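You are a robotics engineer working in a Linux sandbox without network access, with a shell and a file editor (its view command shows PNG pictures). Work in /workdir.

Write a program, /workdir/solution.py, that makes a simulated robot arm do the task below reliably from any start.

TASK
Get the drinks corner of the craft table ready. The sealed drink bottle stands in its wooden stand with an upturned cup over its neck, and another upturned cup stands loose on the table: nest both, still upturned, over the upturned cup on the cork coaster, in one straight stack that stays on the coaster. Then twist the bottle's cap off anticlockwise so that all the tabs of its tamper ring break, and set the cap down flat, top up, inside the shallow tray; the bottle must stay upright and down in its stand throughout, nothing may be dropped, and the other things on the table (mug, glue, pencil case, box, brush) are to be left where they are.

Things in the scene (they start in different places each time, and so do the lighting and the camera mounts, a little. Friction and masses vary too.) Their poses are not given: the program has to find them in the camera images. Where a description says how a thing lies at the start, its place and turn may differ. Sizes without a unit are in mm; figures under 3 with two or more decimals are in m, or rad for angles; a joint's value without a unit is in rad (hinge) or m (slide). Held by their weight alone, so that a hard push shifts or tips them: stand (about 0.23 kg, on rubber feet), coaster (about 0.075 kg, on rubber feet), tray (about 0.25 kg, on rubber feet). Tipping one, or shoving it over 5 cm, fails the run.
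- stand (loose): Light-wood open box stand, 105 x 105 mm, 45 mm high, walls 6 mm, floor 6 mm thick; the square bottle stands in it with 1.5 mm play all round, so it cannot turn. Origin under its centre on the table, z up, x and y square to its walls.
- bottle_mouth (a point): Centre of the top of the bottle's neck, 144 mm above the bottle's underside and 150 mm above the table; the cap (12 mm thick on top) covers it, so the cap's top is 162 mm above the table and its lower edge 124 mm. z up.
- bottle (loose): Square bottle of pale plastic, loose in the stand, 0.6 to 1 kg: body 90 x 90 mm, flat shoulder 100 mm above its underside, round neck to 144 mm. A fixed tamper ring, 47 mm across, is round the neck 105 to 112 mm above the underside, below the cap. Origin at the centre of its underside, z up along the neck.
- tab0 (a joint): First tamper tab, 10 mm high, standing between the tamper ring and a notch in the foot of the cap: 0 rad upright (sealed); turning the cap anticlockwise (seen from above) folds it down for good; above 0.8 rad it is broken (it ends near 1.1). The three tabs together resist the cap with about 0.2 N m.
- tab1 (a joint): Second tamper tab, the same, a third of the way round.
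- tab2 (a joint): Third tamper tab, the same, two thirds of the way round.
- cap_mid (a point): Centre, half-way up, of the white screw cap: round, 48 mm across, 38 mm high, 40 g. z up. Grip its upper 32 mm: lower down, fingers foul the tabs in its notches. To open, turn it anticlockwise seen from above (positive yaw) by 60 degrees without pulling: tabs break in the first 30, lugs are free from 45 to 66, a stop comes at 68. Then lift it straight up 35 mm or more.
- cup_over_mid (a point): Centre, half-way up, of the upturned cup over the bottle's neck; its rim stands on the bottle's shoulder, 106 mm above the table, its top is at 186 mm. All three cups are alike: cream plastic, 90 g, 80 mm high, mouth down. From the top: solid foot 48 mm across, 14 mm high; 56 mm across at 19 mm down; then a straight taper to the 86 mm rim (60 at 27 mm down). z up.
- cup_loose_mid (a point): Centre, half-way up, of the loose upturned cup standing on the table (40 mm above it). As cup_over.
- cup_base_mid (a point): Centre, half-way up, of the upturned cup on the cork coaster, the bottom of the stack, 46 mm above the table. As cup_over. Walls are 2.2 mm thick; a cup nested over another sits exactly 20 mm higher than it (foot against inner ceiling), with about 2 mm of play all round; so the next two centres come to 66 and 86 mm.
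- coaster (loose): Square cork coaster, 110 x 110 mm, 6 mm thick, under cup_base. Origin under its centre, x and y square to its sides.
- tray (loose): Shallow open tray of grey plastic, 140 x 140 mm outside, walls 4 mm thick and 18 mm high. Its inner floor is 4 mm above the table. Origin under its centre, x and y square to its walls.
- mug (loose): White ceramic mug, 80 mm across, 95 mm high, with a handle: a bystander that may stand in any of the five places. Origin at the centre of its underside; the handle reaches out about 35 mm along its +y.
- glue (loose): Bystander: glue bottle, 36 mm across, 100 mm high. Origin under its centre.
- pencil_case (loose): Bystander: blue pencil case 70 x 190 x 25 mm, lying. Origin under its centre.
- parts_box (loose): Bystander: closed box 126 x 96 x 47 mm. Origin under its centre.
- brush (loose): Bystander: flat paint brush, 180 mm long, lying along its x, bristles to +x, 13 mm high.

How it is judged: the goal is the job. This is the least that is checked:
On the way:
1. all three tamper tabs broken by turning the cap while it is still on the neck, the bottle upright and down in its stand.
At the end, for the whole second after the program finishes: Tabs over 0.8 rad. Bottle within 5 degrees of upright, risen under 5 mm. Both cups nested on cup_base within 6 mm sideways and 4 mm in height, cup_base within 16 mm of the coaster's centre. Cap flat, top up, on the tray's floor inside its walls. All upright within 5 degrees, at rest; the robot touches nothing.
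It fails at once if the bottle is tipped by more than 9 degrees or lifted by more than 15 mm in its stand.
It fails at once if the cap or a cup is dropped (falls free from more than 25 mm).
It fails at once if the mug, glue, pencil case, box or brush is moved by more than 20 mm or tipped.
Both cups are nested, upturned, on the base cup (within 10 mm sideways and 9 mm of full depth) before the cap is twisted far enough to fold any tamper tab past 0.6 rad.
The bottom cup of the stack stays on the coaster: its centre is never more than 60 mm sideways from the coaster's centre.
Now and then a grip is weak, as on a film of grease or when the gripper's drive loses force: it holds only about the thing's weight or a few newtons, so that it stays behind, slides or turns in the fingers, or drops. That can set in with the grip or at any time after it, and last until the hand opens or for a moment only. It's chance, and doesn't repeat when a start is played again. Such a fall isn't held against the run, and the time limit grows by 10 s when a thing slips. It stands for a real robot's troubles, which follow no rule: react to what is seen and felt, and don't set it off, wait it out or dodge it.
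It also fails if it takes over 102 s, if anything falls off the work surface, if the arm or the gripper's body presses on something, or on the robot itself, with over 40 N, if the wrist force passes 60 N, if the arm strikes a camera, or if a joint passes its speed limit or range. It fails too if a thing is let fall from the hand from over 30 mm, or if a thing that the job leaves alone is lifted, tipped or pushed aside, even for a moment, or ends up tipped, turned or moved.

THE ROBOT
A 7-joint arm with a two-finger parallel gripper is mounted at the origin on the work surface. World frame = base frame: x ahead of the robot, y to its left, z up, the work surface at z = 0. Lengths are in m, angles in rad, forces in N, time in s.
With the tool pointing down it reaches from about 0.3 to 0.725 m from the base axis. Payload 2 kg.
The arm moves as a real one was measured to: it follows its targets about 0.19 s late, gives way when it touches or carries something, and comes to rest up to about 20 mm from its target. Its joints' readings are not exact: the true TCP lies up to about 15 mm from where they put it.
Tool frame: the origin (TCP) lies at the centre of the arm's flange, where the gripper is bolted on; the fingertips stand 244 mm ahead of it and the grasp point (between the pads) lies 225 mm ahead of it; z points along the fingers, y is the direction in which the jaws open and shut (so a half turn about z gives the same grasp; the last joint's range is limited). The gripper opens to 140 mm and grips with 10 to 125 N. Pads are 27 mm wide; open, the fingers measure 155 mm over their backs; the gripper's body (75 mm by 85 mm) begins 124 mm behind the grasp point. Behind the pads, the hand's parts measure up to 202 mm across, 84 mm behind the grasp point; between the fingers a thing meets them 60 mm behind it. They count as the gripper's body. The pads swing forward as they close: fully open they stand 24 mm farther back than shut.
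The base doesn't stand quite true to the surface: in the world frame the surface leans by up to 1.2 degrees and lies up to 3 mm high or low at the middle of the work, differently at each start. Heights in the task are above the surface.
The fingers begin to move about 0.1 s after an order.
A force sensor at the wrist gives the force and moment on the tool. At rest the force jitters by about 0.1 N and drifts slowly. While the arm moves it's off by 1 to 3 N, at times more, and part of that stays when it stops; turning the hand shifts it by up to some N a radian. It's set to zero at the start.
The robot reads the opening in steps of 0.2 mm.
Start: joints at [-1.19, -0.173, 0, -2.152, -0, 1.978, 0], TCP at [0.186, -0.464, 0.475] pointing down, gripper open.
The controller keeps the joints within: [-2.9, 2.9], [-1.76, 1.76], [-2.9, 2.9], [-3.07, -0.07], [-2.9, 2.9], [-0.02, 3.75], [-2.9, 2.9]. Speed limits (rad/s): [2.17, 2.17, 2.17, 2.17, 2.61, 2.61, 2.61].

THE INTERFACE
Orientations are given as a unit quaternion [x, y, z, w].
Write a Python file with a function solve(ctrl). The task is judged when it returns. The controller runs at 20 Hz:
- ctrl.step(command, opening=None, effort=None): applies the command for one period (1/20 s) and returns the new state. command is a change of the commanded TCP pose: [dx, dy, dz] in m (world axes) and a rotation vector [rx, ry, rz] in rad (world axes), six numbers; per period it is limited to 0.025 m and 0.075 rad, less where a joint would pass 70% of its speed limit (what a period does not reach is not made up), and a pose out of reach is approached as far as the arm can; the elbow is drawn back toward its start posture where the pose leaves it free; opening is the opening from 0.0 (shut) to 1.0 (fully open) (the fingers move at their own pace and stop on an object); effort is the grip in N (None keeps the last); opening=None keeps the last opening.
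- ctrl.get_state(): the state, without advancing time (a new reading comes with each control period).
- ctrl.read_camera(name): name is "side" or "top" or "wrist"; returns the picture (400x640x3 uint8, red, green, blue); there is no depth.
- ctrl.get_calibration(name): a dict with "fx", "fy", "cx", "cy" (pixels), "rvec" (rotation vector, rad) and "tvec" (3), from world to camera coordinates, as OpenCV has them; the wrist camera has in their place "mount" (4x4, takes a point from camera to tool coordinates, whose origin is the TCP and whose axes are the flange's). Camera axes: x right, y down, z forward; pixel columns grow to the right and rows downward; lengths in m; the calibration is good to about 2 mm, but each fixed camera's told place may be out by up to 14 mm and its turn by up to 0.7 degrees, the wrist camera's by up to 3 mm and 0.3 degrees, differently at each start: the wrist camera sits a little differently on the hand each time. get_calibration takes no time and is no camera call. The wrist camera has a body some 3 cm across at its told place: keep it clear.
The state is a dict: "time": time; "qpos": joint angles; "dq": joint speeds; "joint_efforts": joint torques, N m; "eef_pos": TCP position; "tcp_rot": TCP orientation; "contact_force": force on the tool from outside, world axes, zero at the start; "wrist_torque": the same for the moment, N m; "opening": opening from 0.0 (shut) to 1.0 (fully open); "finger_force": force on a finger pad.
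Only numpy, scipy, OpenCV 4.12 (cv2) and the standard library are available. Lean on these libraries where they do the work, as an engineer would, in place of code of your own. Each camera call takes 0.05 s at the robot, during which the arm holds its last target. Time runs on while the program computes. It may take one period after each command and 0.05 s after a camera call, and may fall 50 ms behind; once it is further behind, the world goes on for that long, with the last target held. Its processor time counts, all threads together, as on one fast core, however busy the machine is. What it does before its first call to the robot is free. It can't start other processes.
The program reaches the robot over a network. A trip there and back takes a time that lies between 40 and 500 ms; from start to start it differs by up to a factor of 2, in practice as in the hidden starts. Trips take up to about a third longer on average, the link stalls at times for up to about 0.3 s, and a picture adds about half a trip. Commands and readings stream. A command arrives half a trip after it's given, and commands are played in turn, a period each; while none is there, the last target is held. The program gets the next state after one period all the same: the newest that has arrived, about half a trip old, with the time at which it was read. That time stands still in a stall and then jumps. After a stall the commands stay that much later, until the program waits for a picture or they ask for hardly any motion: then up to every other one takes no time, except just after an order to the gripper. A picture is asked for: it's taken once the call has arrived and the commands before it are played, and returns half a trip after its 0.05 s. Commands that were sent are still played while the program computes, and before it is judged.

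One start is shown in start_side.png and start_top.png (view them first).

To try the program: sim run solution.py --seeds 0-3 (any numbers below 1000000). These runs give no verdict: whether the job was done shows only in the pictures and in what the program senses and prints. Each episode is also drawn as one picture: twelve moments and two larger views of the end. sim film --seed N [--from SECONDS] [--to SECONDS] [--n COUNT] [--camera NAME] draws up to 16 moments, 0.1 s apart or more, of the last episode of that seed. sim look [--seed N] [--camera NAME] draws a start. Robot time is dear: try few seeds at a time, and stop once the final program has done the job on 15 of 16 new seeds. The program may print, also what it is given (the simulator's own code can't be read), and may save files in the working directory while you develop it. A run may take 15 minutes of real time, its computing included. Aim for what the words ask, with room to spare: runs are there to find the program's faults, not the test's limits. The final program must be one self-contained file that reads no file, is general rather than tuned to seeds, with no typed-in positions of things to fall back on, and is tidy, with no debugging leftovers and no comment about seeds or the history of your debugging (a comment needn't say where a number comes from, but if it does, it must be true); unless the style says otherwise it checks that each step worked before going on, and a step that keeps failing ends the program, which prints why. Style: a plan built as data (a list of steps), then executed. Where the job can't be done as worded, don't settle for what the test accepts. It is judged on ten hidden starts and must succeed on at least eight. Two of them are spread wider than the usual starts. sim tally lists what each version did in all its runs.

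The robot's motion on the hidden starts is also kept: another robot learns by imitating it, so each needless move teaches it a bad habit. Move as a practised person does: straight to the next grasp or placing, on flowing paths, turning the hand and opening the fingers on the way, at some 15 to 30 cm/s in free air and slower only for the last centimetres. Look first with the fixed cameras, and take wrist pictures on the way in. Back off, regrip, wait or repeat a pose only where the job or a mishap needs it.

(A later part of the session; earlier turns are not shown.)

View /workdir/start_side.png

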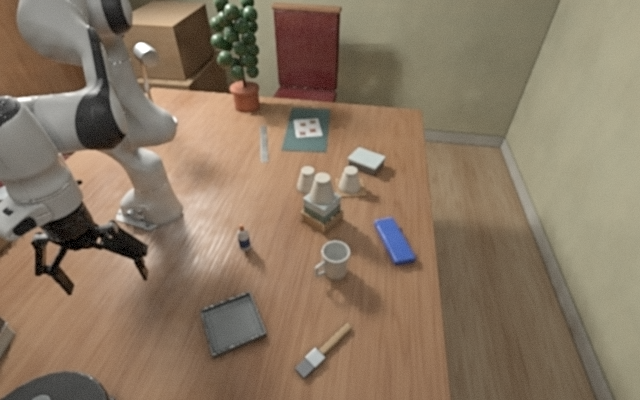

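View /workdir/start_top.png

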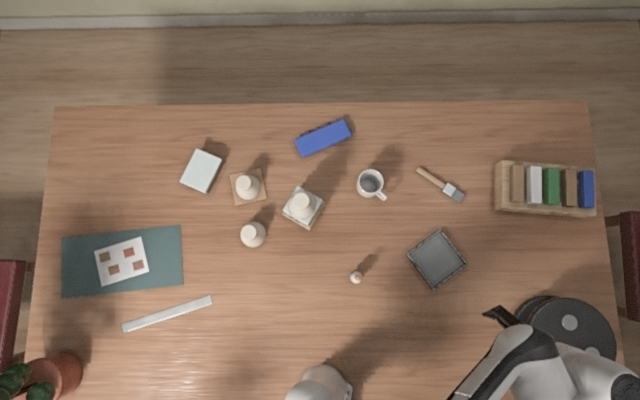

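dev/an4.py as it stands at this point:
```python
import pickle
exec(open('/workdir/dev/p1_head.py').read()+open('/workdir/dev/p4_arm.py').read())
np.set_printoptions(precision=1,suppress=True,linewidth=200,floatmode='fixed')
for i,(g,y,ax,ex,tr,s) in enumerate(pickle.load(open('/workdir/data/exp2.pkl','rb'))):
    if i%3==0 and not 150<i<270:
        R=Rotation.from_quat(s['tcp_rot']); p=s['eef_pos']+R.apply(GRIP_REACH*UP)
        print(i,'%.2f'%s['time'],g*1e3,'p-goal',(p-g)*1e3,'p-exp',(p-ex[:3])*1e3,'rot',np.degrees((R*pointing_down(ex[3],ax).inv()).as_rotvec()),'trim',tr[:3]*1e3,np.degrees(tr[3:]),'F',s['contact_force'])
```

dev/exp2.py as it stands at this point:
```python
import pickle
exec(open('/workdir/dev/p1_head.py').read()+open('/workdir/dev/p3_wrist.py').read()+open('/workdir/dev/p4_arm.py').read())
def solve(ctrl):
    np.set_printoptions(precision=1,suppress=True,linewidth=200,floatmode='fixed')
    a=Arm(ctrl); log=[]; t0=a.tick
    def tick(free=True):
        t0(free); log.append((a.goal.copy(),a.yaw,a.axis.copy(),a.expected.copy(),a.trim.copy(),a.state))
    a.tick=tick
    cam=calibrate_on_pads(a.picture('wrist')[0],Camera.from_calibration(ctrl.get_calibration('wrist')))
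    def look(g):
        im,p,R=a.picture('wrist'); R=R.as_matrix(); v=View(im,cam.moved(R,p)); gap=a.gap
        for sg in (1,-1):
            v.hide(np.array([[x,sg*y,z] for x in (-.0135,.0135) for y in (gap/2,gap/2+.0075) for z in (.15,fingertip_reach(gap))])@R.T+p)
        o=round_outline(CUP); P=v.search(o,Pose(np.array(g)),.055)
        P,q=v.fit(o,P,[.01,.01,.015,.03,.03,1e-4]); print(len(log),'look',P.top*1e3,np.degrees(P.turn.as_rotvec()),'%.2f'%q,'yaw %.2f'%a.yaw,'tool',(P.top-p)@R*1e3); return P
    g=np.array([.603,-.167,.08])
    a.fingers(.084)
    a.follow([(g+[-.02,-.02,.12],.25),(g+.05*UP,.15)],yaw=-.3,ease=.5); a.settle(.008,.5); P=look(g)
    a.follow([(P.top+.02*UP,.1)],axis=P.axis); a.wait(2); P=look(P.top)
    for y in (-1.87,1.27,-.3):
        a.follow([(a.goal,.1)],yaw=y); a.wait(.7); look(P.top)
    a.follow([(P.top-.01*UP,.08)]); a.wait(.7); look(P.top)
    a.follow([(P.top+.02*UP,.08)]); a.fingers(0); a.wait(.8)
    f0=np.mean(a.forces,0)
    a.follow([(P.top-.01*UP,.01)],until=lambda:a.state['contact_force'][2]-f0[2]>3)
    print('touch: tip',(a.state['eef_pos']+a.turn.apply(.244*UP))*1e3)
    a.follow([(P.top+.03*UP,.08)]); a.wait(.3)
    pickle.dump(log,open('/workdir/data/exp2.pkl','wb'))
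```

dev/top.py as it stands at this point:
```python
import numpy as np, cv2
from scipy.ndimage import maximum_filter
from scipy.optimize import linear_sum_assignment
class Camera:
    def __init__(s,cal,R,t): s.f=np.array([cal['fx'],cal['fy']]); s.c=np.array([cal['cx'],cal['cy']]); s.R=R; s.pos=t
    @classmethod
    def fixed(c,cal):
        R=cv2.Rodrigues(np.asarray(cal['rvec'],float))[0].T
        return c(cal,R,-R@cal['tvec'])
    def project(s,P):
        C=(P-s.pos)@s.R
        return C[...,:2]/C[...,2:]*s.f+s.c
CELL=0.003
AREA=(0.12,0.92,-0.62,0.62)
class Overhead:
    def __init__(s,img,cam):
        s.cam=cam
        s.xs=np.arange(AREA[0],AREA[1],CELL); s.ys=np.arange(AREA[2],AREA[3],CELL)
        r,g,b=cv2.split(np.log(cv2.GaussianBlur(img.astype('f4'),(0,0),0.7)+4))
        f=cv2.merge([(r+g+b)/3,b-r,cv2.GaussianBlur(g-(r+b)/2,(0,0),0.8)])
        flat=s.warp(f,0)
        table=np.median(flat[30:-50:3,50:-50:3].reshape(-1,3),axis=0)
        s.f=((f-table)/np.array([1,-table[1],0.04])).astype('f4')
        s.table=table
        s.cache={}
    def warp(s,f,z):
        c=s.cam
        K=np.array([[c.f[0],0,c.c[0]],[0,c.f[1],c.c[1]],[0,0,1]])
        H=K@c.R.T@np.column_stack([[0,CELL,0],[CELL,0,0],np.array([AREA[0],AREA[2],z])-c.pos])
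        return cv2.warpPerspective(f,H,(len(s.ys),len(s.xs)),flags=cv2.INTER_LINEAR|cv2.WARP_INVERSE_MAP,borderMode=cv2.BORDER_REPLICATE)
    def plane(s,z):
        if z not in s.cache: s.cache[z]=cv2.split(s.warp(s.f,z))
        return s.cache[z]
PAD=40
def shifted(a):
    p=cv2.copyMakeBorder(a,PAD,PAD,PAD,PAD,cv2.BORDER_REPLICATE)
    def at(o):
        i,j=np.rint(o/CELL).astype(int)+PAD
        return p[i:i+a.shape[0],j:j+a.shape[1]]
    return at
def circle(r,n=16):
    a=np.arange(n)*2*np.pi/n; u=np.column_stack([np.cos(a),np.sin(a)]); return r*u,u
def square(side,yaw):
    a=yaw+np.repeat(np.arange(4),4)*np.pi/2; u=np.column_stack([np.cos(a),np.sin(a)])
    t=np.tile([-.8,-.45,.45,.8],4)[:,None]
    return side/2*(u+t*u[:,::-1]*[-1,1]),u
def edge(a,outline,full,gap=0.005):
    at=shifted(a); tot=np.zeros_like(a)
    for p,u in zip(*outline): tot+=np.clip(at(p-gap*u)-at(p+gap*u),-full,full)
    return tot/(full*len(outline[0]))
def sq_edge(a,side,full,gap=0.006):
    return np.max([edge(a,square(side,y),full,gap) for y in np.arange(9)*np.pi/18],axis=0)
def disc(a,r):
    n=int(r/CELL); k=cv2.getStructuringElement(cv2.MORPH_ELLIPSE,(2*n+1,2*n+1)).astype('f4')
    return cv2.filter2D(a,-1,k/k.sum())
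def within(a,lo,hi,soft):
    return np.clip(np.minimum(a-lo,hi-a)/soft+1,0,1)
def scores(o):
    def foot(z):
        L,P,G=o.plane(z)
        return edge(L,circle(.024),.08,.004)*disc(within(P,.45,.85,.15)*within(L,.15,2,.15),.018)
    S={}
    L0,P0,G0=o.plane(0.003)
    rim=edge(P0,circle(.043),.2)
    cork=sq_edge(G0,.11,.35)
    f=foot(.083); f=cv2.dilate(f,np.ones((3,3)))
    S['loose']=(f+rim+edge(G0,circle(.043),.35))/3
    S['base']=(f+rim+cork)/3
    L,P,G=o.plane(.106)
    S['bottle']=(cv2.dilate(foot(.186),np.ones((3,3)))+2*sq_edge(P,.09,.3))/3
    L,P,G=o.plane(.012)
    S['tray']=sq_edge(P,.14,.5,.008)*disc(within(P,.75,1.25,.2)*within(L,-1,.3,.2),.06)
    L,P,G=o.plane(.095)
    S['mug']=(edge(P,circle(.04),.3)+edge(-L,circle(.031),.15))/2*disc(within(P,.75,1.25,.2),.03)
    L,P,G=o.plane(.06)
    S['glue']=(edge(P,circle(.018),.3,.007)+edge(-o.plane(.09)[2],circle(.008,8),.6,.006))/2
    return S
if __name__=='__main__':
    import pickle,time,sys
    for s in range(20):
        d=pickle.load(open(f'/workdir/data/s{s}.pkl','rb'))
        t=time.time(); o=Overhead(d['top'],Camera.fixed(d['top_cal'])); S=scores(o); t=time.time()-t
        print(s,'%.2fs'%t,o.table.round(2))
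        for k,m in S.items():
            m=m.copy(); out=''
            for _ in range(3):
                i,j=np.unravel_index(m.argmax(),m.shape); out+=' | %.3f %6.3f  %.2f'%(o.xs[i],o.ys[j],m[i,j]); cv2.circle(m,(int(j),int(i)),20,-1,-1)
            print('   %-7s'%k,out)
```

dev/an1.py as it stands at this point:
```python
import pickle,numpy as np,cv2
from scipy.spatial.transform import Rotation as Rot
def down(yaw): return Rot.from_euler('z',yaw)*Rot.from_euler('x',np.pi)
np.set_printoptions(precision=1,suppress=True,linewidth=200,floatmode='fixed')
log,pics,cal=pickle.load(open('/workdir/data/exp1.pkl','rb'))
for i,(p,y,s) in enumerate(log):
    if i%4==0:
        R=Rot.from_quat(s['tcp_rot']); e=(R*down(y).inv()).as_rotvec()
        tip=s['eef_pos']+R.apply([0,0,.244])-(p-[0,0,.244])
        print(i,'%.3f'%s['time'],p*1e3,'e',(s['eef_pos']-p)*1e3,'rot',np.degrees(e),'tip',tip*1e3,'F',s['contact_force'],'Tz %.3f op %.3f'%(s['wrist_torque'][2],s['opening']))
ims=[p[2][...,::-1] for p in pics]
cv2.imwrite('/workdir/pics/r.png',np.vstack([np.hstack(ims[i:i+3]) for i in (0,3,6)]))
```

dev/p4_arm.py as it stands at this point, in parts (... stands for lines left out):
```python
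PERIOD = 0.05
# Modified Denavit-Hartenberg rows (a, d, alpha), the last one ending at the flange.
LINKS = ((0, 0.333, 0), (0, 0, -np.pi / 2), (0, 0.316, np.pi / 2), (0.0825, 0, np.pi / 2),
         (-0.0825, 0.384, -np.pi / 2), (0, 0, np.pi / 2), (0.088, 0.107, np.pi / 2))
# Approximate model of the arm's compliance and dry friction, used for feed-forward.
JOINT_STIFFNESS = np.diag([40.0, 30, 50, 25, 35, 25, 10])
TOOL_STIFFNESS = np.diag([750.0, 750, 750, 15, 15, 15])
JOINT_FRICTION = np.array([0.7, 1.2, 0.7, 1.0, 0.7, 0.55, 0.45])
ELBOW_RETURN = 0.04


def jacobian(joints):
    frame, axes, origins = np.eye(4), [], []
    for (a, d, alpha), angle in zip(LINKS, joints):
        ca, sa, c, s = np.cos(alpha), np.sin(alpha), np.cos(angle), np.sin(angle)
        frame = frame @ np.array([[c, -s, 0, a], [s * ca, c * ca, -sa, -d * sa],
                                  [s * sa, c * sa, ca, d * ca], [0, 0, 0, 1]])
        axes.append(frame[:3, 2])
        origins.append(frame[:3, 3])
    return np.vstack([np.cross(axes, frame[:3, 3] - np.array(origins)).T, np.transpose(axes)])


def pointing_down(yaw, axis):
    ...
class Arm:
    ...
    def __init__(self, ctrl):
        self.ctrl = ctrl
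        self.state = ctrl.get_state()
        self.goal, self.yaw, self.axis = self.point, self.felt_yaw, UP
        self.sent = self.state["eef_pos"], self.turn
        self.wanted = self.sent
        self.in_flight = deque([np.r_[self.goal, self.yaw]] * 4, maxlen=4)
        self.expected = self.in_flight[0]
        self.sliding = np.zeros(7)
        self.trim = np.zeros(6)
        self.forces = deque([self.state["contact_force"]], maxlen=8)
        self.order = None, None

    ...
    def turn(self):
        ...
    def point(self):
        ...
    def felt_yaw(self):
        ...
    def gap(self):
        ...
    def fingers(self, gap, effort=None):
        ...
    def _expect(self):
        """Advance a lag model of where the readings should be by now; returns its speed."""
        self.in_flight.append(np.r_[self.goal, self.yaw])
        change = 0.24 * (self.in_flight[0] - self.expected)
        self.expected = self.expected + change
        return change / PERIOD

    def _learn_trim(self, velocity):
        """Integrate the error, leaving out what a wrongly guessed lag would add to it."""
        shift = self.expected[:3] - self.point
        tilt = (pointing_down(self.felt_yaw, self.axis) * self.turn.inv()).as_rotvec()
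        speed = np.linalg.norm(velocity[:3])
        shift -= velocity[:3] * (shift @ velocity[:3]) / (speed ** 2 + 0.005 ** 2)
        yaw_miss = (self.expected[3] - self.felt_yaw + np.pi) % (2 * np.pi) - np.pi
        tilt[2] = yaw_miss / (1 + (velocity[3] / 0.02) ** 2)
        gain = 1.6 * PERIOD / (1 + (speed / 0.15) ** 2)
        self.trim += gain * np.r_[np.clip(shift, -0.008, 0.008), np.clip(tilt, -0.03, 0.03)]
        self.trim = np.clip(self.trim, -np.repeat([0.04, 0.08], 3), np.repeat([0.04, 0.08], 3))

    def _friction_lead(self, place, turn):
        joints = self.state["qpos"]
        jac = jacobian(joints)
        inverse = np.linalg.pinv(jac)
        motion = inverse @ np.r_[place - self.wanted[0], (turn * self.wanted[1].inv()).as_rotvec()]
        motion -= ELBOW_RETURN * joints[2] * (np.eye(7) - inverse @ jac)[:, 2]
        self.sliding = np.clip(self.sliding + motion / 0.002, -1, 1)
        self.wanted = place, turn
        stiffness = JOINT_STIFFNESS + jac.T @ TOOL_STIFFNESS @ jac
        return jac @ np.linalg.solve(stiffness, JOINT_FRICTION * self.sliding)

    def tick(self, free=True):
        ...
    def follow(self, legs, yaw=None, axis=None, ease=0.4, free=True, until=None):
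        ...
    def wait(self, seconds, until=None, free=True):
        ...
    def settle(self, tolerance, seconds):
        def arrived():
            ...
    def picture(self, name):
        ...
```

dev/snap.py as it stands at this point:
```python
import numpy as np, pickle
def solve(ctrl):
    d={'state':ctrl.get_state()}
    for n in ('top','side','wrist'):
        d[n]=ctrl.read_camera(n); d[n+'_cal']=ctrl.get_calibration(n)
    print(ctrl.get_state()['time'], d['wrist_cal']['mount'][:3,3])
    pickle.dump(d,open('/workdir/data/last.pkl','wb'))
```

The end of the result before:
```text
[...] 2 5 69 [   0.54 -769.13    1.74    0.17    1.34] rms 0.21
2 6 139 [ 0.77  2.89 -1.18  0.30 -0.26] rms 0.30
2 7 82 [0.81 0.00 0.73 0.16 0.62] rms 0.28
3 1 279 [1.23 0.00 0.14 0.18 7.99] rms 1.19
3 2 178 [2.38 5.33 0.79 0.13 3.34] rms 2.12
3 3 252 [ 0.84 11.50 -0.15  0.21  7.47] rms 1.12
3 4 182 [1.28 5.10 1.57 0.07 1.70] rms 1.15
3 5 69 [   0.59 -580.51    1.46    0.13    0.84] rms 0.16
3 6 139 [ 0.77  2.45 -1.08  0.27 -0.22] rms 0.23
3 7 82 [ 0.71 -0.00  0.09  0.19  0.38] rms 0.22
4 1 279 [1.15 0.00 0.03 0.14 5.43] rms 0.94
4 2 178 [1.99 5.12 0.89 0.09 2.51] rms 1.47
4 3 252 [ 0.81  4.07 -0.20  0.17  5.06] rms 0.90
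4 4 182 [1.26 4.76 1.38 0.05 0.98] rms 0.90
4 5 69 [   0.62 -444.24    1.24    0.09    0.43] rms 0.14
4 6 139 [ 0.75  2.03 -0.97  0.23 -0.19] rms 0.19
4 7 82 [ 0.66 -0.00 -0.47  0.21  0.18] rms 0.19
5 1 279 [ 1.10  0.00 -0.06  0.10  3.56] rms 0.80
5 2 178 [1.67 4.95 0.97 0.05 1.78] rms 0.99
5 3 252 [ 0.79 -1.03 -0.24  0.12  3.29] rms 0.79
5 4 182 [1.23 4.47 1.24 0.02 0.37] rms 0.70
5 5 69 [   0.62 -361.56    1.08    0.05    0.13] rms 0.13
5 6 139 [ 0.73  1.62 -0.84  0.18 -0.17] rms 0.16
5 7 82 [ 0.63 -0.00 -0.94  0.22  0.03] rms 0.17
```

```bash
cd /workdir; cat > dev/p2_top.py <<'E'

# ---------------------------------------------------------------- layout from the top camera

class Overhead:
    """The top picture as maps over the table, for any chosen height.

    Three cues, all zero on bare table: brightness, paleness (1 for grey and white) and
    greenness, which tells cork from wood. The last two hardly change in shadow.
    """
    CELL, MARGIN = 0.003, 40
    CORNER, SHAPE = np.array([0.15, -0.60, 0.0]), (240, 400)

    def __init__(self, image, camera):
        self.camera = camera
        red, green, blue = cv2.split(np.log(cv2.GaussianBlur(image.astype(np.float32), (0, 0), 0.7) + 4))
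        self.cues = cv2.merge([(red + green + blue) / 3, blue - red,
                               cv2.GaussianBlur(green - (red + blue) / 2, (0, 0), 0.8)])
        table = np.array([np.median(cue[20:-30:3, 50:-50:3]) for cue in self.maps(0.0)])
        self.cues = ((self.cues - table) / (1, -table[1], 0.04)).astype(np.float32)
        self.free = np.ones(self.SHAPE, np.float32)

    def maps(self, height):
        cells = np.float32([[0, 0], [0, 100], [100, 0], [100, 100]])
        points = self.CORNER + np.column_stack([cells[:, ::-1] * self.CELL, np.full(4, height)])
        warp = cv2.getPerspectiveTransform(self.camera.project(points).astype(np.float32), cells)
        return cv2.split(cv2.warpPerspective(self.cues, warp, self.SHAPE[::-1], borderMode=cv2.BORDER_REPLICATE))

    def edge(self, cue, shape, full, gap=0.005):
        """For each cell: how much of the shape, centred there, has `cue` higher inside by `full`."""
        padded = np.pad(cue, self.MARGIN, "edge")

        def at(offset):
            row, column = np.rint(offset[:2] / self.CELL).astype(int) + self.MARGIN
            return padded[row:row + self.SHAPE[0], column:column + self.SHAPE[1]]
        steps = [np.clip(at(point - gap * out) - at(point + gap * out), -full, full) for point, out in zip(*shape)]
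        return np.maximum(sum(steps) / (full * len(steps)), 0)

    def square_edge(self, cue, side, full):
        """As `edge`, for a square at its best turn; returns the scores and the turns."""
        yaws = np.arange(9) * np.pi / 18
        scores = np.array([self.edge(cue, square(side, yaw, [-0.8, -0.6, 0.6, 0.8]), full, 0.007) for yaw in yaws])
        return scores.max(axis=0), yaws[scores.argmax(axis=0)]

    def filled(self, cue, radius):
        size = 2 * int(radius / self.CELL) + 1
        disc = cv2.getStructuringElement(cv2.MORPH_ELLIPSE, (size, size)).astype(np.float32)
        return cv2.filter2D(cue, -1, disc / disc.sum())

    def cup_foot(self, height):
        bright, pale, _ = self.maps(height)
        cream = between(pale, 0.45, 0.85, 0.2) * between(bright, 0.1, 2, 0.2)
        score = (1 + self.edge(bright, circle(0.024, 16), 0.08, 0.004)) / 2 * self.filled(cream, 0.018)
        return cv2.dilate(score, np.ones((3, 3)))

    def claim(self, name, score, height, room):
        """Take the best free cell; returns it and its point, and keeps others `room` away."""
        score = cv2.GaussianBlur(score, (0, 0), 1) * self.free
        cell = np.unravel_index(score.argmax(), score.shape)
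        if score[cell] < 0.25:
            raise Failure(f"the top camera does not show the {name}")
        cv2.circle(self.free, (int(cell[1]), int(cell[0])), int(room / self.CELL), 0, -1)
        return cell, self.CORNER + (cell[0] * self.CELL, cell[1] * self.CELL, height)


def between(cue, low, high, softness):
    return np.clip(np.minimum(cue - low, high - cue) / softness + 1, 0, 1)


def find_layout(image, camera):
    """Poses of the things that matter, good to some centimetres."""
    view, found = Overhead(image, camera), {}

    bright, pale, _ = view.maps(0.012)
    grey = between(pale, 0.75, 1.25, 0.2) * between(bright, -1, 0.3, 0.2)
    score = view.square_edge(pale, TRAY_SIDE, 0.5)[0] * view.filled(grey, 0.06)
    found["tray"] = Pose(view.claim("tray", score, TRAY_FLOOR, 0.085)[1])

    bright, pale, _ = view.maps(0.095)
    ring = view.edge(pale, circle(0.040, 16), 0.3) + view.edge(-bright, circle(0.031, 16), 0.15)
    score = ring / 2 * view.filled(between(pale, 0.75, 1.25, 0.2), 0.03)
    found["mug"] = Pose(view.claim("mug", score, 0.095, 0.06)[1])

    score, yaws = view.square_edge(between(view.maps(SHOULDER_TOP)[1], 0.7, 1.4, 0.35), BOTTLE_SIDE, 0.5)
    cell, top = view.claim("bottle", score * view.cup_foot(SHOULDER_TOP + CUP_HEIGHT), CAP_TOP, 0.08)
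    found["cap"] = Pose(top, Rotation.from_rotvec(yaws[cell] * UP))
    found["bottle"] = Pose(top + (SHOULDER_TOP - CAP_TOP) * UP)
    found["cup_over"] = Pose(top + (SHOULDER_TOP + CUP_HEIGHT - CAP_TOP) * UP)

    _, pale, green = view.maps(COASTER_TOP / 2)
    score = view.edge(pale, circle(0.043, 16), 0.15) * view.cup_foot(CUP_HEIGHT + COASTER_TOP / 2)
    cork = view.square_edge(green, COASTER_SIDE, 0.35)[0]
    cork = cv2.dilate(cork, np.ones((5, 5)))
    loose, base = sorted((view.claim("cups", score, CUP_HEIGHT, 0.07) for _ in range(2)), key=lambda c: cork[c[0]])
    found["cup_loose"], found["stack"] = Pose(loose[1]), Pose(base[1] + COASTER_TOP * UP)

    pale = view.maps(0.06)[1]
    nozzle = view.edge(-view.maps(0.09)[2], circle(0.008, 8), 0.6, 0.006)
    score = (view.edge(pale, circle(0.018, 16), 0.3, 0.007) + nozzle) / 2
    score *= view.filled(between(pale, -1, 0.4, 0.2), 0.035)
    found["glue"] = Pose(view.claim("glue", score, 0.100, 0.03)[1])
    return found

E
cat > dev/t2.py <<'E'
import pickle,time,glob
exec(open('dev/p1_head.py').read()+open('dev/p3_wrist.py').read()+open('dev/p2_top.py').read())
c0=Overhead.claim
def claim(s,name,score,h,room):
    sc=cv2.GaussianBlur(score,(0,0),1)*s.free; r=c0(s,name,score,h,room); print('%s %.2f/%.2f'%(name,sc[r[0]],(sc*s.free).max()),end='  '); cells.append(r[0]); return r
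Overhead.claim=claim
s0=Overhead.square_edge
def se(s,*a):
    global last; last=s0(s,*a); return last
Overhead.square_edge=se
ims=[]
for s in range(20):
    d=pickle.load(open(f'/workdir/data/s{s}.pkl','rb')); cam=Camera.from_calibration(d['top_cal']); cells=[]
    t=time.time(); f=find_layout(d['top'],cam); ck=cv2.dilate(last[0],np.ones((5,5))); print('cork %.2f %.2f'%(ck[cells[3]],ck[cells[4]]),'%.2f'%(time.time()-t))
    im=d['top'][...,::-1].copy()
    for k,p in f.items():
        if k in('cap','bottle'): continue
        u=cam.project(p.top).astype(int); cv2.circle(im,tuple(map(int,u)),2,(0,0,255),-1); cv2.putText(im,k,(int(u[0])+4,int(u[1])),0,.35,(255,0,0),1)
    ims.append(im[80:330,150:510])
cv2.imwrite('pics/r.png',np.vstack([np.hstack(ims[i:i+5]) for i in range(0,20,5)]))
E
python3 dev/t2.py
```

View /workdir/pics/r.png

```text
tray 0.99/0.52  mug 0.88/0.36  bottle 0.70/0.32  cups 0.92/0.89  cups 0.89/0.21  glue 0.58/0.28  cork 0.99 0.18 0.09
tray 0.98/0.48  mug 0.90/0.36  bottle 0.80/0.31  cups 0.94/0.87  cups 0.87/0.25  glue 0.58/0.32  cork 0.22 1.00 0.08
tray 0.92/0.50  mug 0.90/0.34  bottle 0.76/0.32  cups 0.98/0.92  cups 0.92/0.22  glue 0.60/0.30  cork 0.14 0.61 0.09
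tray 0.98/0.53  mug 0.83/0.36  bottle 0.87/0.33  cups 0.90/0.85  cups 0.85/0.23  glue 0.58/0.28  cork 0.20 0.38 0.08
tray 0.96/0.52  mug 0.92/0.31  bottle 0.79/0.29  cups 0.90/0.85  cups 0.85/0.28  glue 0.68/0.31  cork 0.98 0.20 0.08
tray 0.99/0.45  mug 0.90/0.36  bottle 0.84/0.33  cups 0.89/0.87  cups 0.87/0.24  glue 0.70/0.28  cork 0.98 0.17 0.08
tray 0.96/0.56  mug 0.78/0.35  bottle 0.89/0.37  cups 0.91/0.84  cups 0.84/0.27  glue 0.63/0.35  cork 0.27 0.97 0.08
tray 0.98/0.49  mug 0.90/0.28  bottle 0.79/0.30  cups 0.93/0.90  cups 0.90/0.20  glue 0.51/0.31  cork 0.28 0.98 0.08
tray 0.99/0.54  mug 0.90/0.32  bottle 0.82/0.30  cups 0.94/0.91  cups 0.91/0.21  glue 0.55/0.32  cork 0.12 1.00 0.08
tray 0.88/0.50  mug 0.89/0.33  bottle 0.81/0.33  cups 0.92/0.91  cups 0.91/0.27  glue 0.67/0.30  cork 0.17 0.91 0.08
tray 0.95/0.48  mug 0.90/0.32  bottle 0.83/0.33  cups 0.94/0.87  cups 0.87/0.23  glue 0.63/0.36  cork 0.19 1.00 0.08
tray 0.97/0.53  mug 0.88/0.35  bottle 0.77/0.34  cups 0.93/0.83  cups 0.83/0.25  glue 0.67/0.30  cork 0.88 0.24 0.08
tray 0.96/0.52  mug 0.90/0.36  bottle 0.82/0.29  cups 0.93/0.82  cups 0.82/0.24  glue 0.56/0.29  cork 0.15 0.65 0.08
tray 0.94/0.47  mug 0.90/0.33  bottle 0.86/0.34  cups 0.97/0.96  cups 0.96/0.25  glue 0.54/0.30  cork 0.13 0.98 0.08
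tray 0.95/0.47  mug 0.91/0.34  bottle 0.87/0.27  cups 0.90/0.89  cups 0.89/0.22  glue 0.69/0.31  cork 0.99 0.28 0.09
tray 0.84/0.51  mug 0.75/0.30  bottle 0.87/0.30  cups 0.97/0.93  cups 0.93/0.27  glue 0.72/0.31  cork 0.13 0.81 0.08
tray 0.95/0.54  mug 0.87/0.39  bottle 0.85/0.30  cups 0.98/0.91  cups 0.91/0.26  glue 0.70/0.30  cork 0.07 0.94 0.08
tray 0.97/0.45  mug 0.89/0.32  bottle 0.86/0.28  cups 0.94/0.91  cups 0.91/0.23  glue 0.65/0.30  cork 0.12 0.70 0.08
tray 0.98/0.50  mug 0.92/0.38  bottle 0.82/0.31  cups 0.94/0.90  cups 0.90/0.27  glue 0.61/0.34  cork 0.22 0.56 0.09
tray 0.96/0.44  mug 0.90/0.31  bottle 0.92/0.30  cups 0.92/0.88  cups 0.88/0.24  glue 0.70/0.32  cork 0.19 1.00 0.08
```

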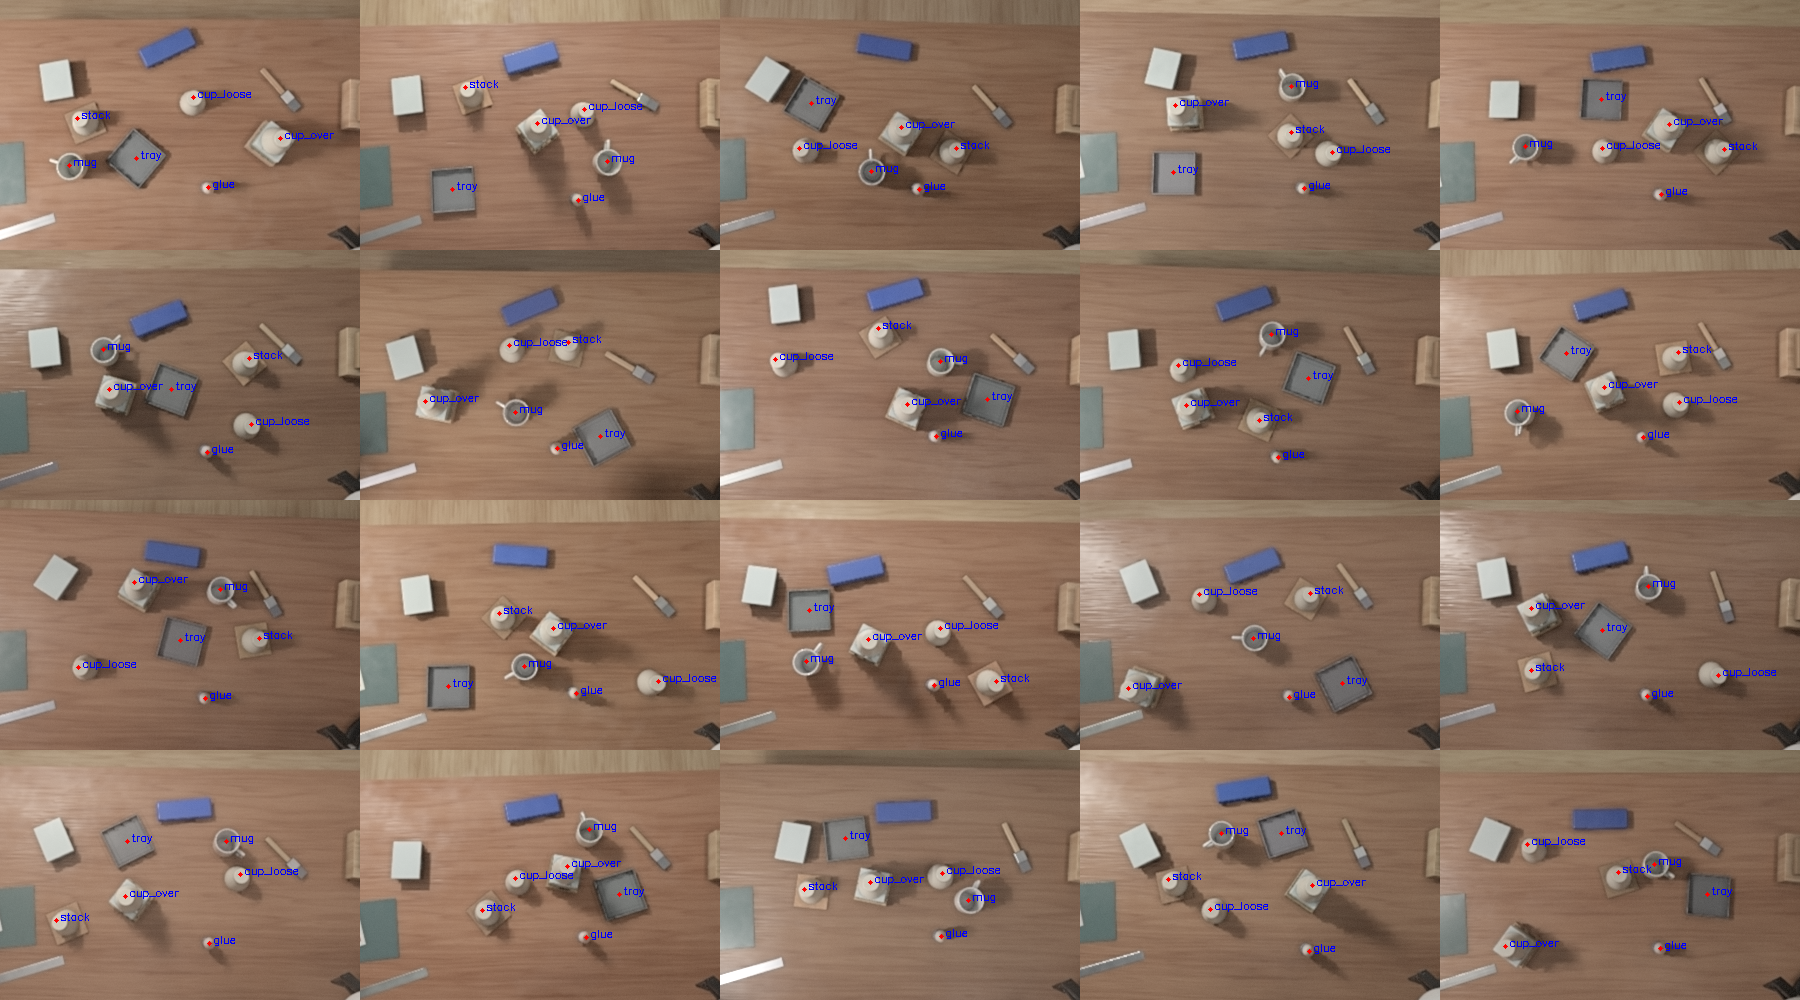

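```bash
cd /workdir; cat > dev/t3.py <<'E'
import pickle,time,glob
exec(open('dev/p1_head.py').read()+open('dev/p3_wrist.py').read()+open('dev/p2_top.py').read())
rows=[]
for s in (3,18,2,12,17,14):
    d=pickle.load(open(f'/workdir/data/s{s}.pkl','rb')); cam=Camera.from_calibration(d['top_cal'])
    f=find_layout(d['top'],cam); o=Overhead(d['top'],cam); m=o.maps(.003); row=[]
    for k in ('stack','cup_loose'):
        i,j=np.rint((f[k].top-o.CORNER)[:2]/o.CELL).astype(int)
        for c,(lo,hi) in zip(m,((-.7,.7),(-.5,1),(-.5,1.5))):
            row.append(cv2.resize(np.clip((c[i-35:i+35,j-35:j+35]-lo)/(hi-lo)*255,0,255).astype('u1'),None,fx=3,fy=3,interpolation=cv2.INTER_CUBIC))
    rows.append(np.hstack(row))
cv2.imwrite('pics/r.png',np.vstack(rows))
E
python3 dev/t3.py
```

View /workdir/pics/r.png

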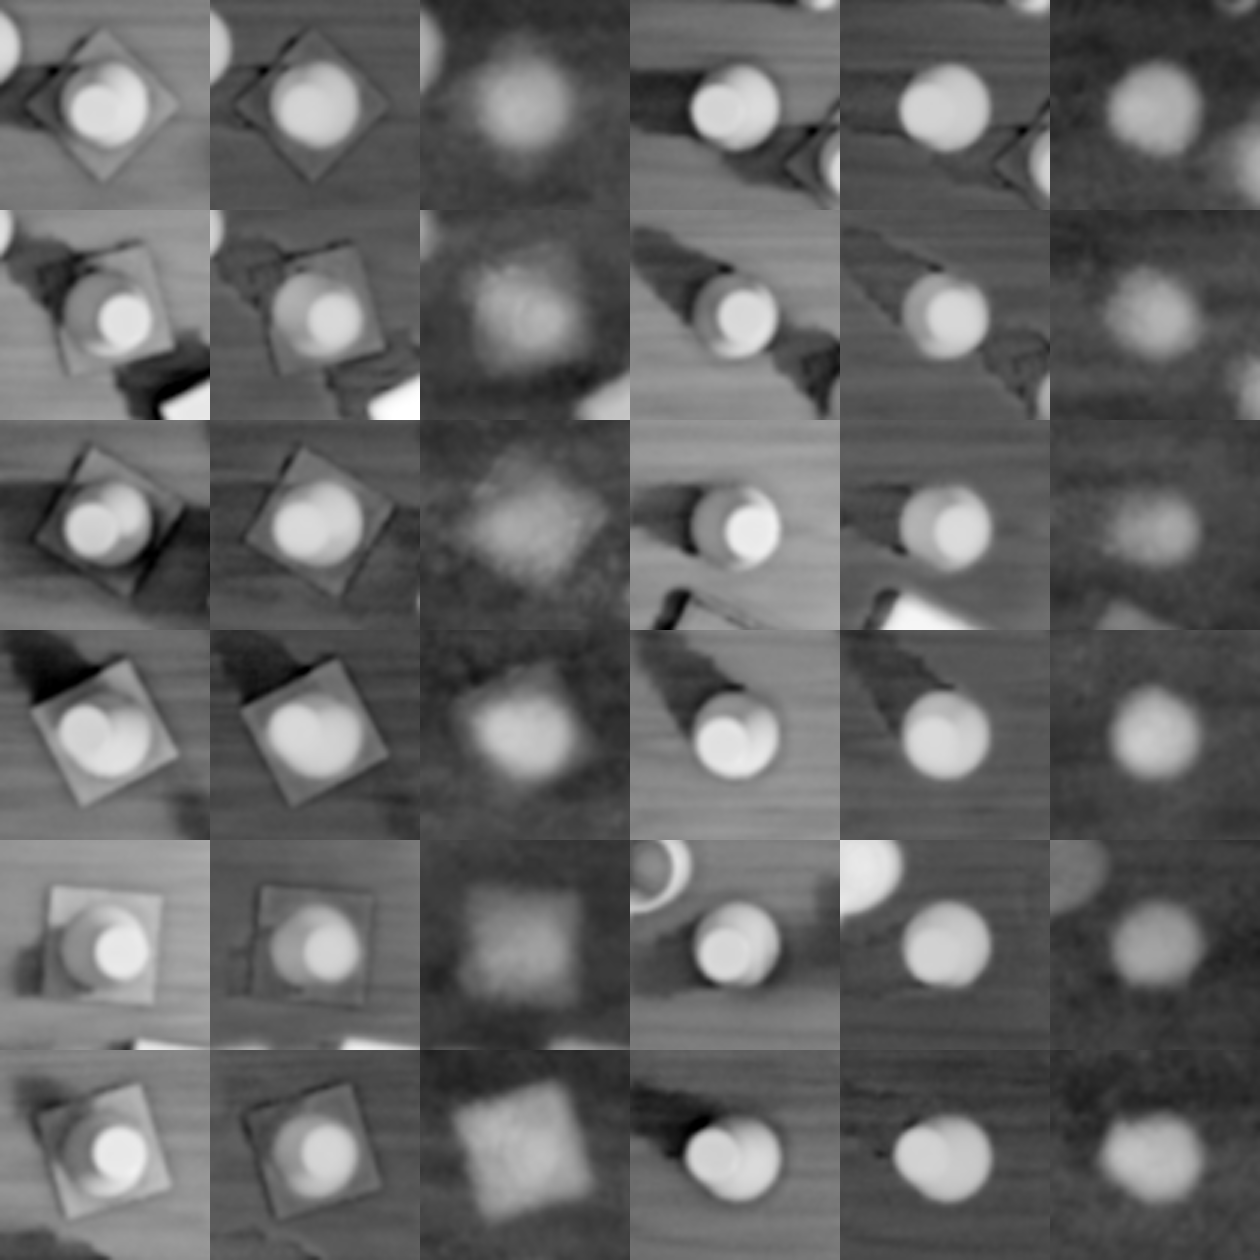

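```bash
cd /workdir; python3 - <<'E'
s=open('dev/p2_top.py').read()
s=s.replace('''    def square_edge(self, cue, side, full):
        """As `edge`, for a square at its best turn; returns the scores and the turns."""
        yaws = np.arange(9) * np.pi / 18
        scores = np.array([self.edge(cue, square(side, yaw, [-0.8, -0.6, 0.6, 0.8]), full, 0.007) for yaw in yaws])
''','''    def square_edge(self, cue, side, full, gap=0.007):
        """As `edge`, for a square at its best turn; returns the scores and the turns."""
        yaws = np.arange(15) * np.pi / 30
        scores = np.array([self.edge(cue, square(side, yaw, [-0.8, -0.6, 0.6, 0.8]), full, gap) for yaw in yaws])
''')
s=s.replace('''    _, pale, green = view.maps(COASTER''','''    bright, pale, green = view.maps(COASTER''')
s=s.replace('''    cork = view.square_edge(green, COASTER_SIDE, 0.35)[0]
    cork = cv2.dilate(cork, np.ones((5, 5)))
''','''    # The coaster shows by its colour and by the dark line round it.
    line = cv2.morphologyEx(bright + pale, cv2.MORPH_BLACKHAT, np.ones((5, 5)))
    cork = (view.square_edge(green, COASTER_SIDE, 0.35)[0]
            + view.square_edge(line, COASTER_SIDE + 0.012, 0.08, 0.005)[0])
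    cork = cv2.dilate(cork, np.ones((5, 5)))
''')
open('dev/p2_top.py','w').write(s)
s=open('dev/t2.py').read()
s=s.replace("global last; last=s0(s,*a); return last","L.append(s0(s,*a)); return L[-1]").replace("ims=[]","ims=[];L=[]")
s=s.replace("ck=cv2.dilate(last[0],np.ones((5,5)));","ck=cv2.dilate(L[-1][0]+L[-2][0],np.ones((5,5)));c2=cv2.dilate(L[-1][0],np.ones((5,5)));print('line %.2f %.2f'%(c2[cells[3]],c2[cells[4]]),end=' ');")
open('dev/t2.py','w').write(s)
E
python3 dev/t2.py | cut -c 32-
python3 - <<'E'
s=open('/workdir/dev/p4_arm.py').read()
a=s.index('JOINT_FRICTION ='); b=s.index('def jacobian')
s=s[:a]+'''JOINT_FRICTION = np.array([0.8, 0.3, 0.7, 1.05, 0.7, 0.55, 0.48])
LOAD_FRICTION = np.array([0, 0.028, 0, 0, 0, 0, 0])  # further friction per unit of joint torque
SAG_FORCE = 5.0
ELBOW_RETURN = 0.04


'''+s[b:]
s=s.replace("* 4, maxlen=4)","* 6, maxlen=6)").replace("0.24 * (self.in","0.36 * (self.in")
a=s.index('    def _learn_trim'); b=s.index('    def _friction_lead')
s=s[:a]+'''    def _learn_trim(self, velocity):
        """Integrate the error across the path, and only in motion: along the path it is
        mostly lag, and at rest it is stiction, against which the trim would wind up."""
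        speed = np.linalg.norm(velocity[:3])
        shift = self.expected[:3] - self.point
        shift -= unit(velocity[:3]) * (shift @ unit(velocity[:3]))
        tilt = (pointing_down(self.felt_yaw, self.axis) * self.turn.inv()).as_rotvec()
        gain = 1.2 * PERIOD * min(1, speed / 0.03) / (1 + (speed / 0.2) ** 2)
        self.trim += gain * np.r_[np.clip(shift, -0.005, 0.005), np.clip(tilt[:2], -0.03, 0.03), 0]

'''+s[b:]
s=s.replace("        return jac @ np.linalg.solve(stiffness, JOINT_FRICTION * self.sliding)","""        friction = JOINT_FRICTION + LOAD_FRICTION * np.abs(self.state["joint_efforts"])
        return jac @ np.linalg.solve(stiffness, friction * self.sliding + SAG_FORCE * jac[2])""")
open('/workdir/dev/p4_arm.py','w').write(s)
E
cat > dev/p5_job.py <<'E'

# ---------------------------------------------------------------- the job

CRUISE, NEAR, CREEP = 0.25, 0.12, 0.025
OPEN_GAP = 0.082
CUP_OUTLINE, CAP_OUTLINE = round_outline(CUP), round_outline(CAP)
RADIUS = {"tray": 0.10, "mug": 0.07, "glue": 0.02, "bottle": 0.064, "cap": 0.024,
          "cup_over": 0.043, "cup_loose": 0.043, "stack": 0.043}


@dataclass(frozen=True)
class Kind:
    profile: tuple
    outline: object
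    grip_depth: float
    effort: float


KIND = {"cup_over": Kind(CUP, CUP_OUTLINE, 0.011, 40), "cup_loose": Kind(CUP, CUP_OUTLINE, 0.011, 40),
        "cap": Kind(CAP, CAP_OUTLINE, 0.024, 60)}


class Job:
    def __init__(self, ctrl):
        self.ctrl, self.arm = ctrl, Arm(ctrl)
        self.things, self.seen, self.held = {}, set(), None
        self.up = None

    def survey(self):
        image = self.arm.picture("top")[0]
        self.things = find_layout(image, Camera.from_calibration(self.ctrl.get_calibration("top")))
        self.wrist = calibrate_on_pads(self.arm.picture("wrist")[0],
                                       Camera.from_calibration(self.ctrl.get_calibration("wrist")))

    def look(self):
        image, place, turn = self.arm.picture("wrist")
        view = View(image, self.wrist.moved(turn.as_matrix(), place))
        gap = self.arm.gap
        tip = fingertip_reach(gap)
        for side in (1, -1):
            for inner, outer, back, front in ((0, 0.008, 0.07, 0), (0.005, 0.04, 0.12, 0.06)):
                view.hide(Pose(place, turn).carry(np.array([
                    [x, side * (gap / 2 + y), tip - z]
                    for x in (-PAD_HALF_WIDTH, PAD_HALF_WIDTH) for y in (inner, outer) for z in (back, front)])))
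        return view, Pose(place + turn.apply(GRIP_REACH * UP), turn * Rotation.from_rotvec([np.pi, 0, 0]))

    def update(self, name, pose):
        shift = pose.top - self.things[name].top
        print("  ", name, "shift", shift * 1e3, "tilt", np.degrees(pose.axis[:2]))
        self.seen.add(name)
        for other, old in self.things.items():
            if other not in self.seen:
                self.things[other] = Pose(old.top + shift, old.turn)
        self.things[name] = pose

    def clear_yaw(self, point, bias=0.0):
        yaws = np.arctan2(point[1], point[0]) + bias + np.linspace(-1.6, 1.6, 65)
        cost = 0.6 * np.abs(yaws - self.arm.yaw) + np.abs(yaws - yaws.mean())
        for name, pose in self.things.items():
            offset = pose.top - point
            if offset[2] < -0.015 or np.linalg.norm(offset[:2]) < 0.03:
                continue
            half_span = OPEN_GAP / 2 + (0.04 if offset[2] > 0.045 else 0.01)
            along = np.abs(offset[0] * np.cos(yaws) + offset[1] * np.sin(yaws)) - 0.02
            across = np.abs(offset[1] * np.cos(yaws) - offset[0] * np.sin(yaws)) - half_span
            room = np.hypot(np.maximum(along, 0), np.maximum(across, 0)) - RADIUS[name]
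            cost += 100 * np.maximum(0.025 - room, 0)
        return yaws[cost.argmin()]

    def route(self, end, rise=0.0, drop=0.0):
        start = self.arm.goal
        length, heading = np.linalg.norm((end - start)[:2]), unit((end - start) * (1, 1, 0))
        parts = [(OPEN_GAP / 2 + 0.01, 0.0), (OPEN_GAP / 2 + 0.04, -0.055)]
        if self.held:
            radius, height = KIND[self.held].profile[-1]
            parts.append((radius, height - KIND[self.held].grip_depth))
        marks = [(0, start[2] + rise), (length, end[2] + drop)]
        for name, pose in self.things.items():
            offset = pose.top - start
            along, aside = offset @ heading, np.cross(heading, offset)[2]
            for radius, hang in parts:
                reach = (RADIUS[name] + radius + 0.015) ** 2 - aside ** 2
                if reach > 0 and -np.sqrt(reach) < along < length + np.sqrt(reach):
                    marks += [(np.clip(along + side * np.sqrt(reach), 0, length), pose.top[2] + hang + 0.025)
                              for side in (-1, 1)]
        hull = [(0, start[2])]
        for mark in sorted(marks) + [(length, end[2])]:
            while len(hull) > 1 and ((hull[-1][0] - hull[-2][0]) * (mark[1] - hull[-2][1])
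                                     > (hull[-1][1] - hull[-2][1]) * (mark[0] - hull[-2][0])):
                hull.pop()
            hull.append(mark)
        return [(start * (1, 1, 0) + s * heading + z * UP, CRUISE if s - before > 0.01 else 0.18)
                for (before, _), (s, z) in zip(hull, hull[1:])]

    def grip(self, name):
        arm, kind = self.arm, KIND[name]
        top = self.things[name].top
        arm.fingers(OPEN_GAP)
        yaw = self.clear_yaw(top - kind.grip_depth * UP, -0.5 if name == "cap" else 0)
        arm.follow(self.route(top + (0.035 if self.seen else 0.05) * UP), yaw, ease=0.5)
        arm.settle(0.010, 0.5)
        view, _ = self.look()
        pose = view.search(kind.outline, self.things[name], 0.025 if self.seen else 0.06)
        lean = 0.03 if self.up is None else 0.004
        pose, quality = view.fit(kind.outline, pose, [0.01, 0.01, 0.015, lean, lean, 0])
        print("  quality", quality)
        if self.up is None:
            self.up = pose.axis
            for other in self.things.values():
                other.turn = pose.turn * other.turn
        self.update(name, pose)
        arm.follow([(pose.top + 0.012 * pose.axis, NEAR), (pose.top - kind.grip_depth * pose.axis, 0.08)], axis=pose.axis)
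        arm.settle(0.004, 0.4)
        arm.fingers(0, kind.effort)
        arm.wait(1.0, lambda: arm.state["finger_force"] > 0.6 * kind.effort, free=False)
        print("  grip error", (arm.point - arm.goal) * 1e3, arm.gap * 1e3, arm.state["finger_force"])
        self.held = name
        del self.things[name]

    def touch_down(self, point, axis):
        arm = self.arm
        base = [np.mean(arm.forces, axis=0)[2]]

        def touching():
            return arm.state["contact_force"][2] - base[0] > 3
        hit = arm.follow([(point + 0.05 * axis, NEAR), (point + 0.010 * axis, NEAR), (point - 0.015 * axis, CREEP)], axis=axis, until=touching)
        print("  touch", hit, (arm.point - point) * 1e3)
        arm.goal = np.r_[arm.goal[:2], arm.point[2]]

    def nest(self, name):
        arm, kind = self.arm, KIND[name]
        stack = self.things["stack"]
        yaw = self.clear_yaw(stack.top + (NEST_RISE - kind.grip_depth) * UP)
        hover = stack.top + (CUP_HEIGHT - kind.grip_depth + 0.025) * UP + 0.012 * np.array([np.cos(yaw), np.sin(yaw), 0])
        arm.follow(self.route(hover, rise=0.07), yaw, ease=0.5)
        arm.settle(0.010, 0.5)
        view, hand = self.look()
        cup = Pose(hand.top + kind.grip_depth * hand.axis, hand.turn)
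        cup, quality = view.fit(CUP_OUTLINE, cup, [0.004, 0.004, 0.004, 0.03, 0.03, 0])
        in_hand = hand.turn.inv().apply(cup.top - hand.top)
        print("  in hand", in_hand * 1e3, np.degrees((hand.turn.inv() * cup.turn).as_rotvec()), quality)
        view.hide(cup.carry(np.vstack([circle(r, 36)[0] - d * UP for r, d in CUP])))
        pose = view.search(CUP_OUTLINE, stack, 0.02)
        pose, quality = view.fit(CUP_OUTLINE, pose, [0.01, 0.01, 0.004, 0.002, 0.002, 0])
        print("  quality", quality)
        self.update("stack", pose)
        self.touch_down(pose.top + NEST_RISE * pose.axis - (cup.top - hand.top), pose.axis)
        arm.fingers(OPEN_GAP)
        arm.wait(0.15, free=False)
        self.held = None
        view, _ = self.look()
        new = Pose(pose.top + NEST_RISE * pose.axis, pose.turn)
        new, quality = view.fit(CUP_OUTLINE, new, [0.01, 0.01, 0.01, 0.004, 0.004, 0])
        print("  quality", quality)
        self.update("stack", new)

    def twist(self):
        arm = self.arm
        start = arm.felt_yaw
        arm.follow([(arm.goal, NEAR)], start + np.radians(59), free=False)
        arm.wait(0.4, free=False)
        print("  turned", np.degrees(arm.felt_yaw - start))
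        arm.follow([(arm.goal + 0.012 * arm.axis, 0.03), (arm.goal + 0.03 * arm.axis, 0.06)], until=lambda: arm.state["contact_force"][2] < -5)

    def set_in_tray(self):
        arm = self.arm
        point = self.things["tray"].top + (CAP_HEIGHT - KIND["cap"].grip_depth) * UP
        arm.follow(self.route(point + 0.06 * UP, rise=0.03), self.clear_yaw(point), ease=0.5)
        self.touch_down(point, self.up)
        arm.fingers(0.07)
        arm.wait(0.15, free=False)
        self.look()
        arm.follow([(arm.goal + 0.08 * UP, 0.18)])
        arm.wait(0.3)


PLAN = [
    ("find the things", Job.survey),
    ("grip the loose cup", Job.grip, "cup_loose"),
    ("nest the loose cup", Job.nest, "cup_loose"),
    ("grip the bottle's cup", Job.grip, "cup_over"),
    ("nest the bottle's cup", Job.nest, "cup_over"),
    ("grip the cap", Job.grip, "cap"),
    ("twist", Job.twist),
    ("tray", Job.set_in_tray),
]


def solve(ctrl):
    job = Job(ctrl)
    for title, action, *arguments in PLAN:
        print(title, "%.1f" % job.arm.state["time"], len(ctrl.log))
        action(job, *arguments)
E
cat > dev/build.sh <<'E'
cd /workdir; cat dev/p1_head.py dev/p2_top.py dev/p3_wrist.py dev/p4_arm.py dev/p5_job.py > solution.py
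{ cat solution.py dev/rec.py; cat <<'F'
_solve=solve; _tick=Arm.tick
def tick(self,free=True):
    _tick(self,free); self.ctrl.notes.append((self.goal.copy(),self.yaw,self.axis.copy(),self.expected.copy(),self.trim.copy(),self.sliding.copy(),self.sent))
Arm.tick=tick
def solve(ctrl):
    np.set_printoptions(precision=1,suppress=True,linewidth=200,floatmode='fixed')
    r=Rec(ctrl)
    try: _solve(r)
    finally: r.save('/workdir/data/last.pkl')
F
} > dev/dev.py
E
cat > dev/run.sh <<'E'
cd /workdir; bash dev/build.sh
for s in "$@"; do sim run dev/dev.py --seeds $s; mv data/last.pkl data/r$s.pkl; done
E
time bash dev/run.sh 1
```

```text
bottle 0.73/0.34  cups 0.92/0.89  cups 0.89/0.21  glue 0.58/0.28  line 0.47 0.19 cork 1.33 0.35 0.17
bottle 0.82/0.31  cups 0.94/0.87  cups 0.87/0.25  glue 0.58/0.32  line 0.13 0.53 cork 0.39 1.53 0.16
bottle 0.76/0.33  cups 0.98/0.92  cups 0.92/0.22  glue 0.60/0.30  line 0.17 0.42 cork 0.31 0.99 0.15
bottle 0.86/0.35  cups 0.90/0.85  cups 0.85/0.23  glue 0.58/0.28  line 0.41 0.45 cork 0.58 0.80 0.16
bottle 0.80/0.29  cups 0.90/0.85  cups 0.85/0.28  glue 0.68/0.31  line 0.78 0.18 cork 1.77 0.30 0.15
bottle 0.89/0.35  cups 0.89/0.87  cups 0.87/0.24  glue 0.70/0.28  line 0.51 0.39 cork 1.46 0.53 0.16
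bottle 0.85/0.38  cups 0.91/0.84  cups 0.84/0.27  glue 0.63/0.35  line 0.23 0.68 cork 0.46 1.63 0.16
bottle 0.81/0.31  cups 0.93/0.90  cups 0.90/0.20  glue 0.51/0.31  line 0.21 0.42 cork 0.40 1.38 0.15
bottle 0.86/0.32  cups 0.94/0.91  cups 0.91/0.21  glue 0.55/0.32  line 0.17 0.46 cork 0.23 1.44 0.15
bottle 0.83/0.33  cups 0.92/0.91  cups 0.91/0.27  glue 0.67/0.30  line 0.33 0.45 cork 0.54 1.36 0.15
bottle 0.83/0.36  cups 0.94/0.87  cups 0.87/0.23  glue 0.63/0.36  line 0.21 0.44 cork 0.32 1.44 0.15
bottle 0.78/0.36  cups 0.93/0.83  cups 0.83/0.25  glue 0.67/0.30  line 0.47 0.23 cork 1.34 0.39 0.14
bottle 0.83/0.30  cups 0.93/0.82  cups 0.82/0.24  glue 0.56/0.29  line 0.20 0.58 cork 0.34 1.18 0.15
bottle 0.89/0.36  cups 0.97/0.96  cups 0.96/0.25  glue 0.54/0.30  line 0.16 0.40 cork 0.30 1.29 0.17
bottle 0.88/0.28  cups 0.90/0.89  cups 0.89/0.22  glue 0.69/0.31  line 0.43 0.24 cork 1.36 0.48 0.16
bottle 0.89/0.31  cups 0.97/0.93  cups 0.93/0.27  glue 0.72/0.31  line 0.27 0.40 cork 0.40 1.13 0.15
bottle 0.84/0.31  cups 0.98/0.91  cups 0.91/0.26  glue 0.70/0.30  line 0.18 0.49 cork 0.25 1.42 0.15
bottle 0.83/0.30  cups 0.94/0.91  cups 0.91/0.23  glue 0.65/0.30  line 0.24 0.40 cork 0.34 1.08 0.15
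bottle 0.82/0.34  cups 0.94/0.90  cups 0.90/0.27  glue 0.61/0.34  line 0.28 0.59 cork 0.43 1.17 0.16
bottle 0.94/0.32  cups 0.92/0.88  cups 0.88/0.24  glue 0.70/0.32  line 0.22 0.58 cork 0.38 1.57 0.16
seed 1: ran (36.17 s, 0.17 s of it while the program computed)
  peaks (forces smoothed over 0.04 s; joint_speed as a share of its limit): {'wrist_N': 47.25, 'joint_speed': 0.4}
  printed:
    find the things 0.0 0
    grip the loose cup 0.6 0
      quality 0.9891304347826086
       cup_loose shift [ 11.4 -37.9   7.4] tilt [0.1 1.7]
      grip error [ 2.9  1.5 -1.7] 45.372 39.59146153181791
    nest the loose cup 5.3 87
      in hand [ 0.1 -0.3 10.4] [0.1 0.9 0.0] 0.8554216867469879
      quality 1.0
       stack shift [ 7.8  2.2 -0.1] tilt [0.1 1.7]
      touch True [ 0.3  1.5 -2.7]
      quality 0.8378378378378378
       stack shift [-0.5  1.2 18.5] tilt [0.3 1.5]
    grip the bottle's cup 10.5 181
      quality 0.5877192982456141
       cup_over shift [-6.4  9.7  1.6] tilt [0.2 1.6]
      grip error [-2.0  2.3 -2.0] 0.0 0.0
    nest the bottle's cup 15.3 271
      in hand [ 0.2  1.3 12.4] [-0.4  0.8 -0.0] 0.375
      quality 1.0
       stack shift [ 0.4 -0.7 -0.1] tilt [0.3 1.5]
      touch True [ 1.0 -1.9 -3.4]
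      quality 0.4642857142857143
       stack shift [-3.6  2.1 24.6] tilt [0.3 1.6]
    grip the cap 21.1 374
      quality 0.5463917525773195
       cap shift [  9.7  -2.4 -22.5] tilt [0.1 1.7]
      grip error [-1.5 -0.3 -1.1] 56.316 43.464816033756094
    twist 25.2 451
      turned 58.55862882338334
    tray 28.2 511
      touch False [-0.1 -0.4 -7.4]
seed 1 drawn, picture: /workdir/pics/film_23_1.png
1 run

real	2m31.507s
user	0m0.033s
sys	0m0.017s
```

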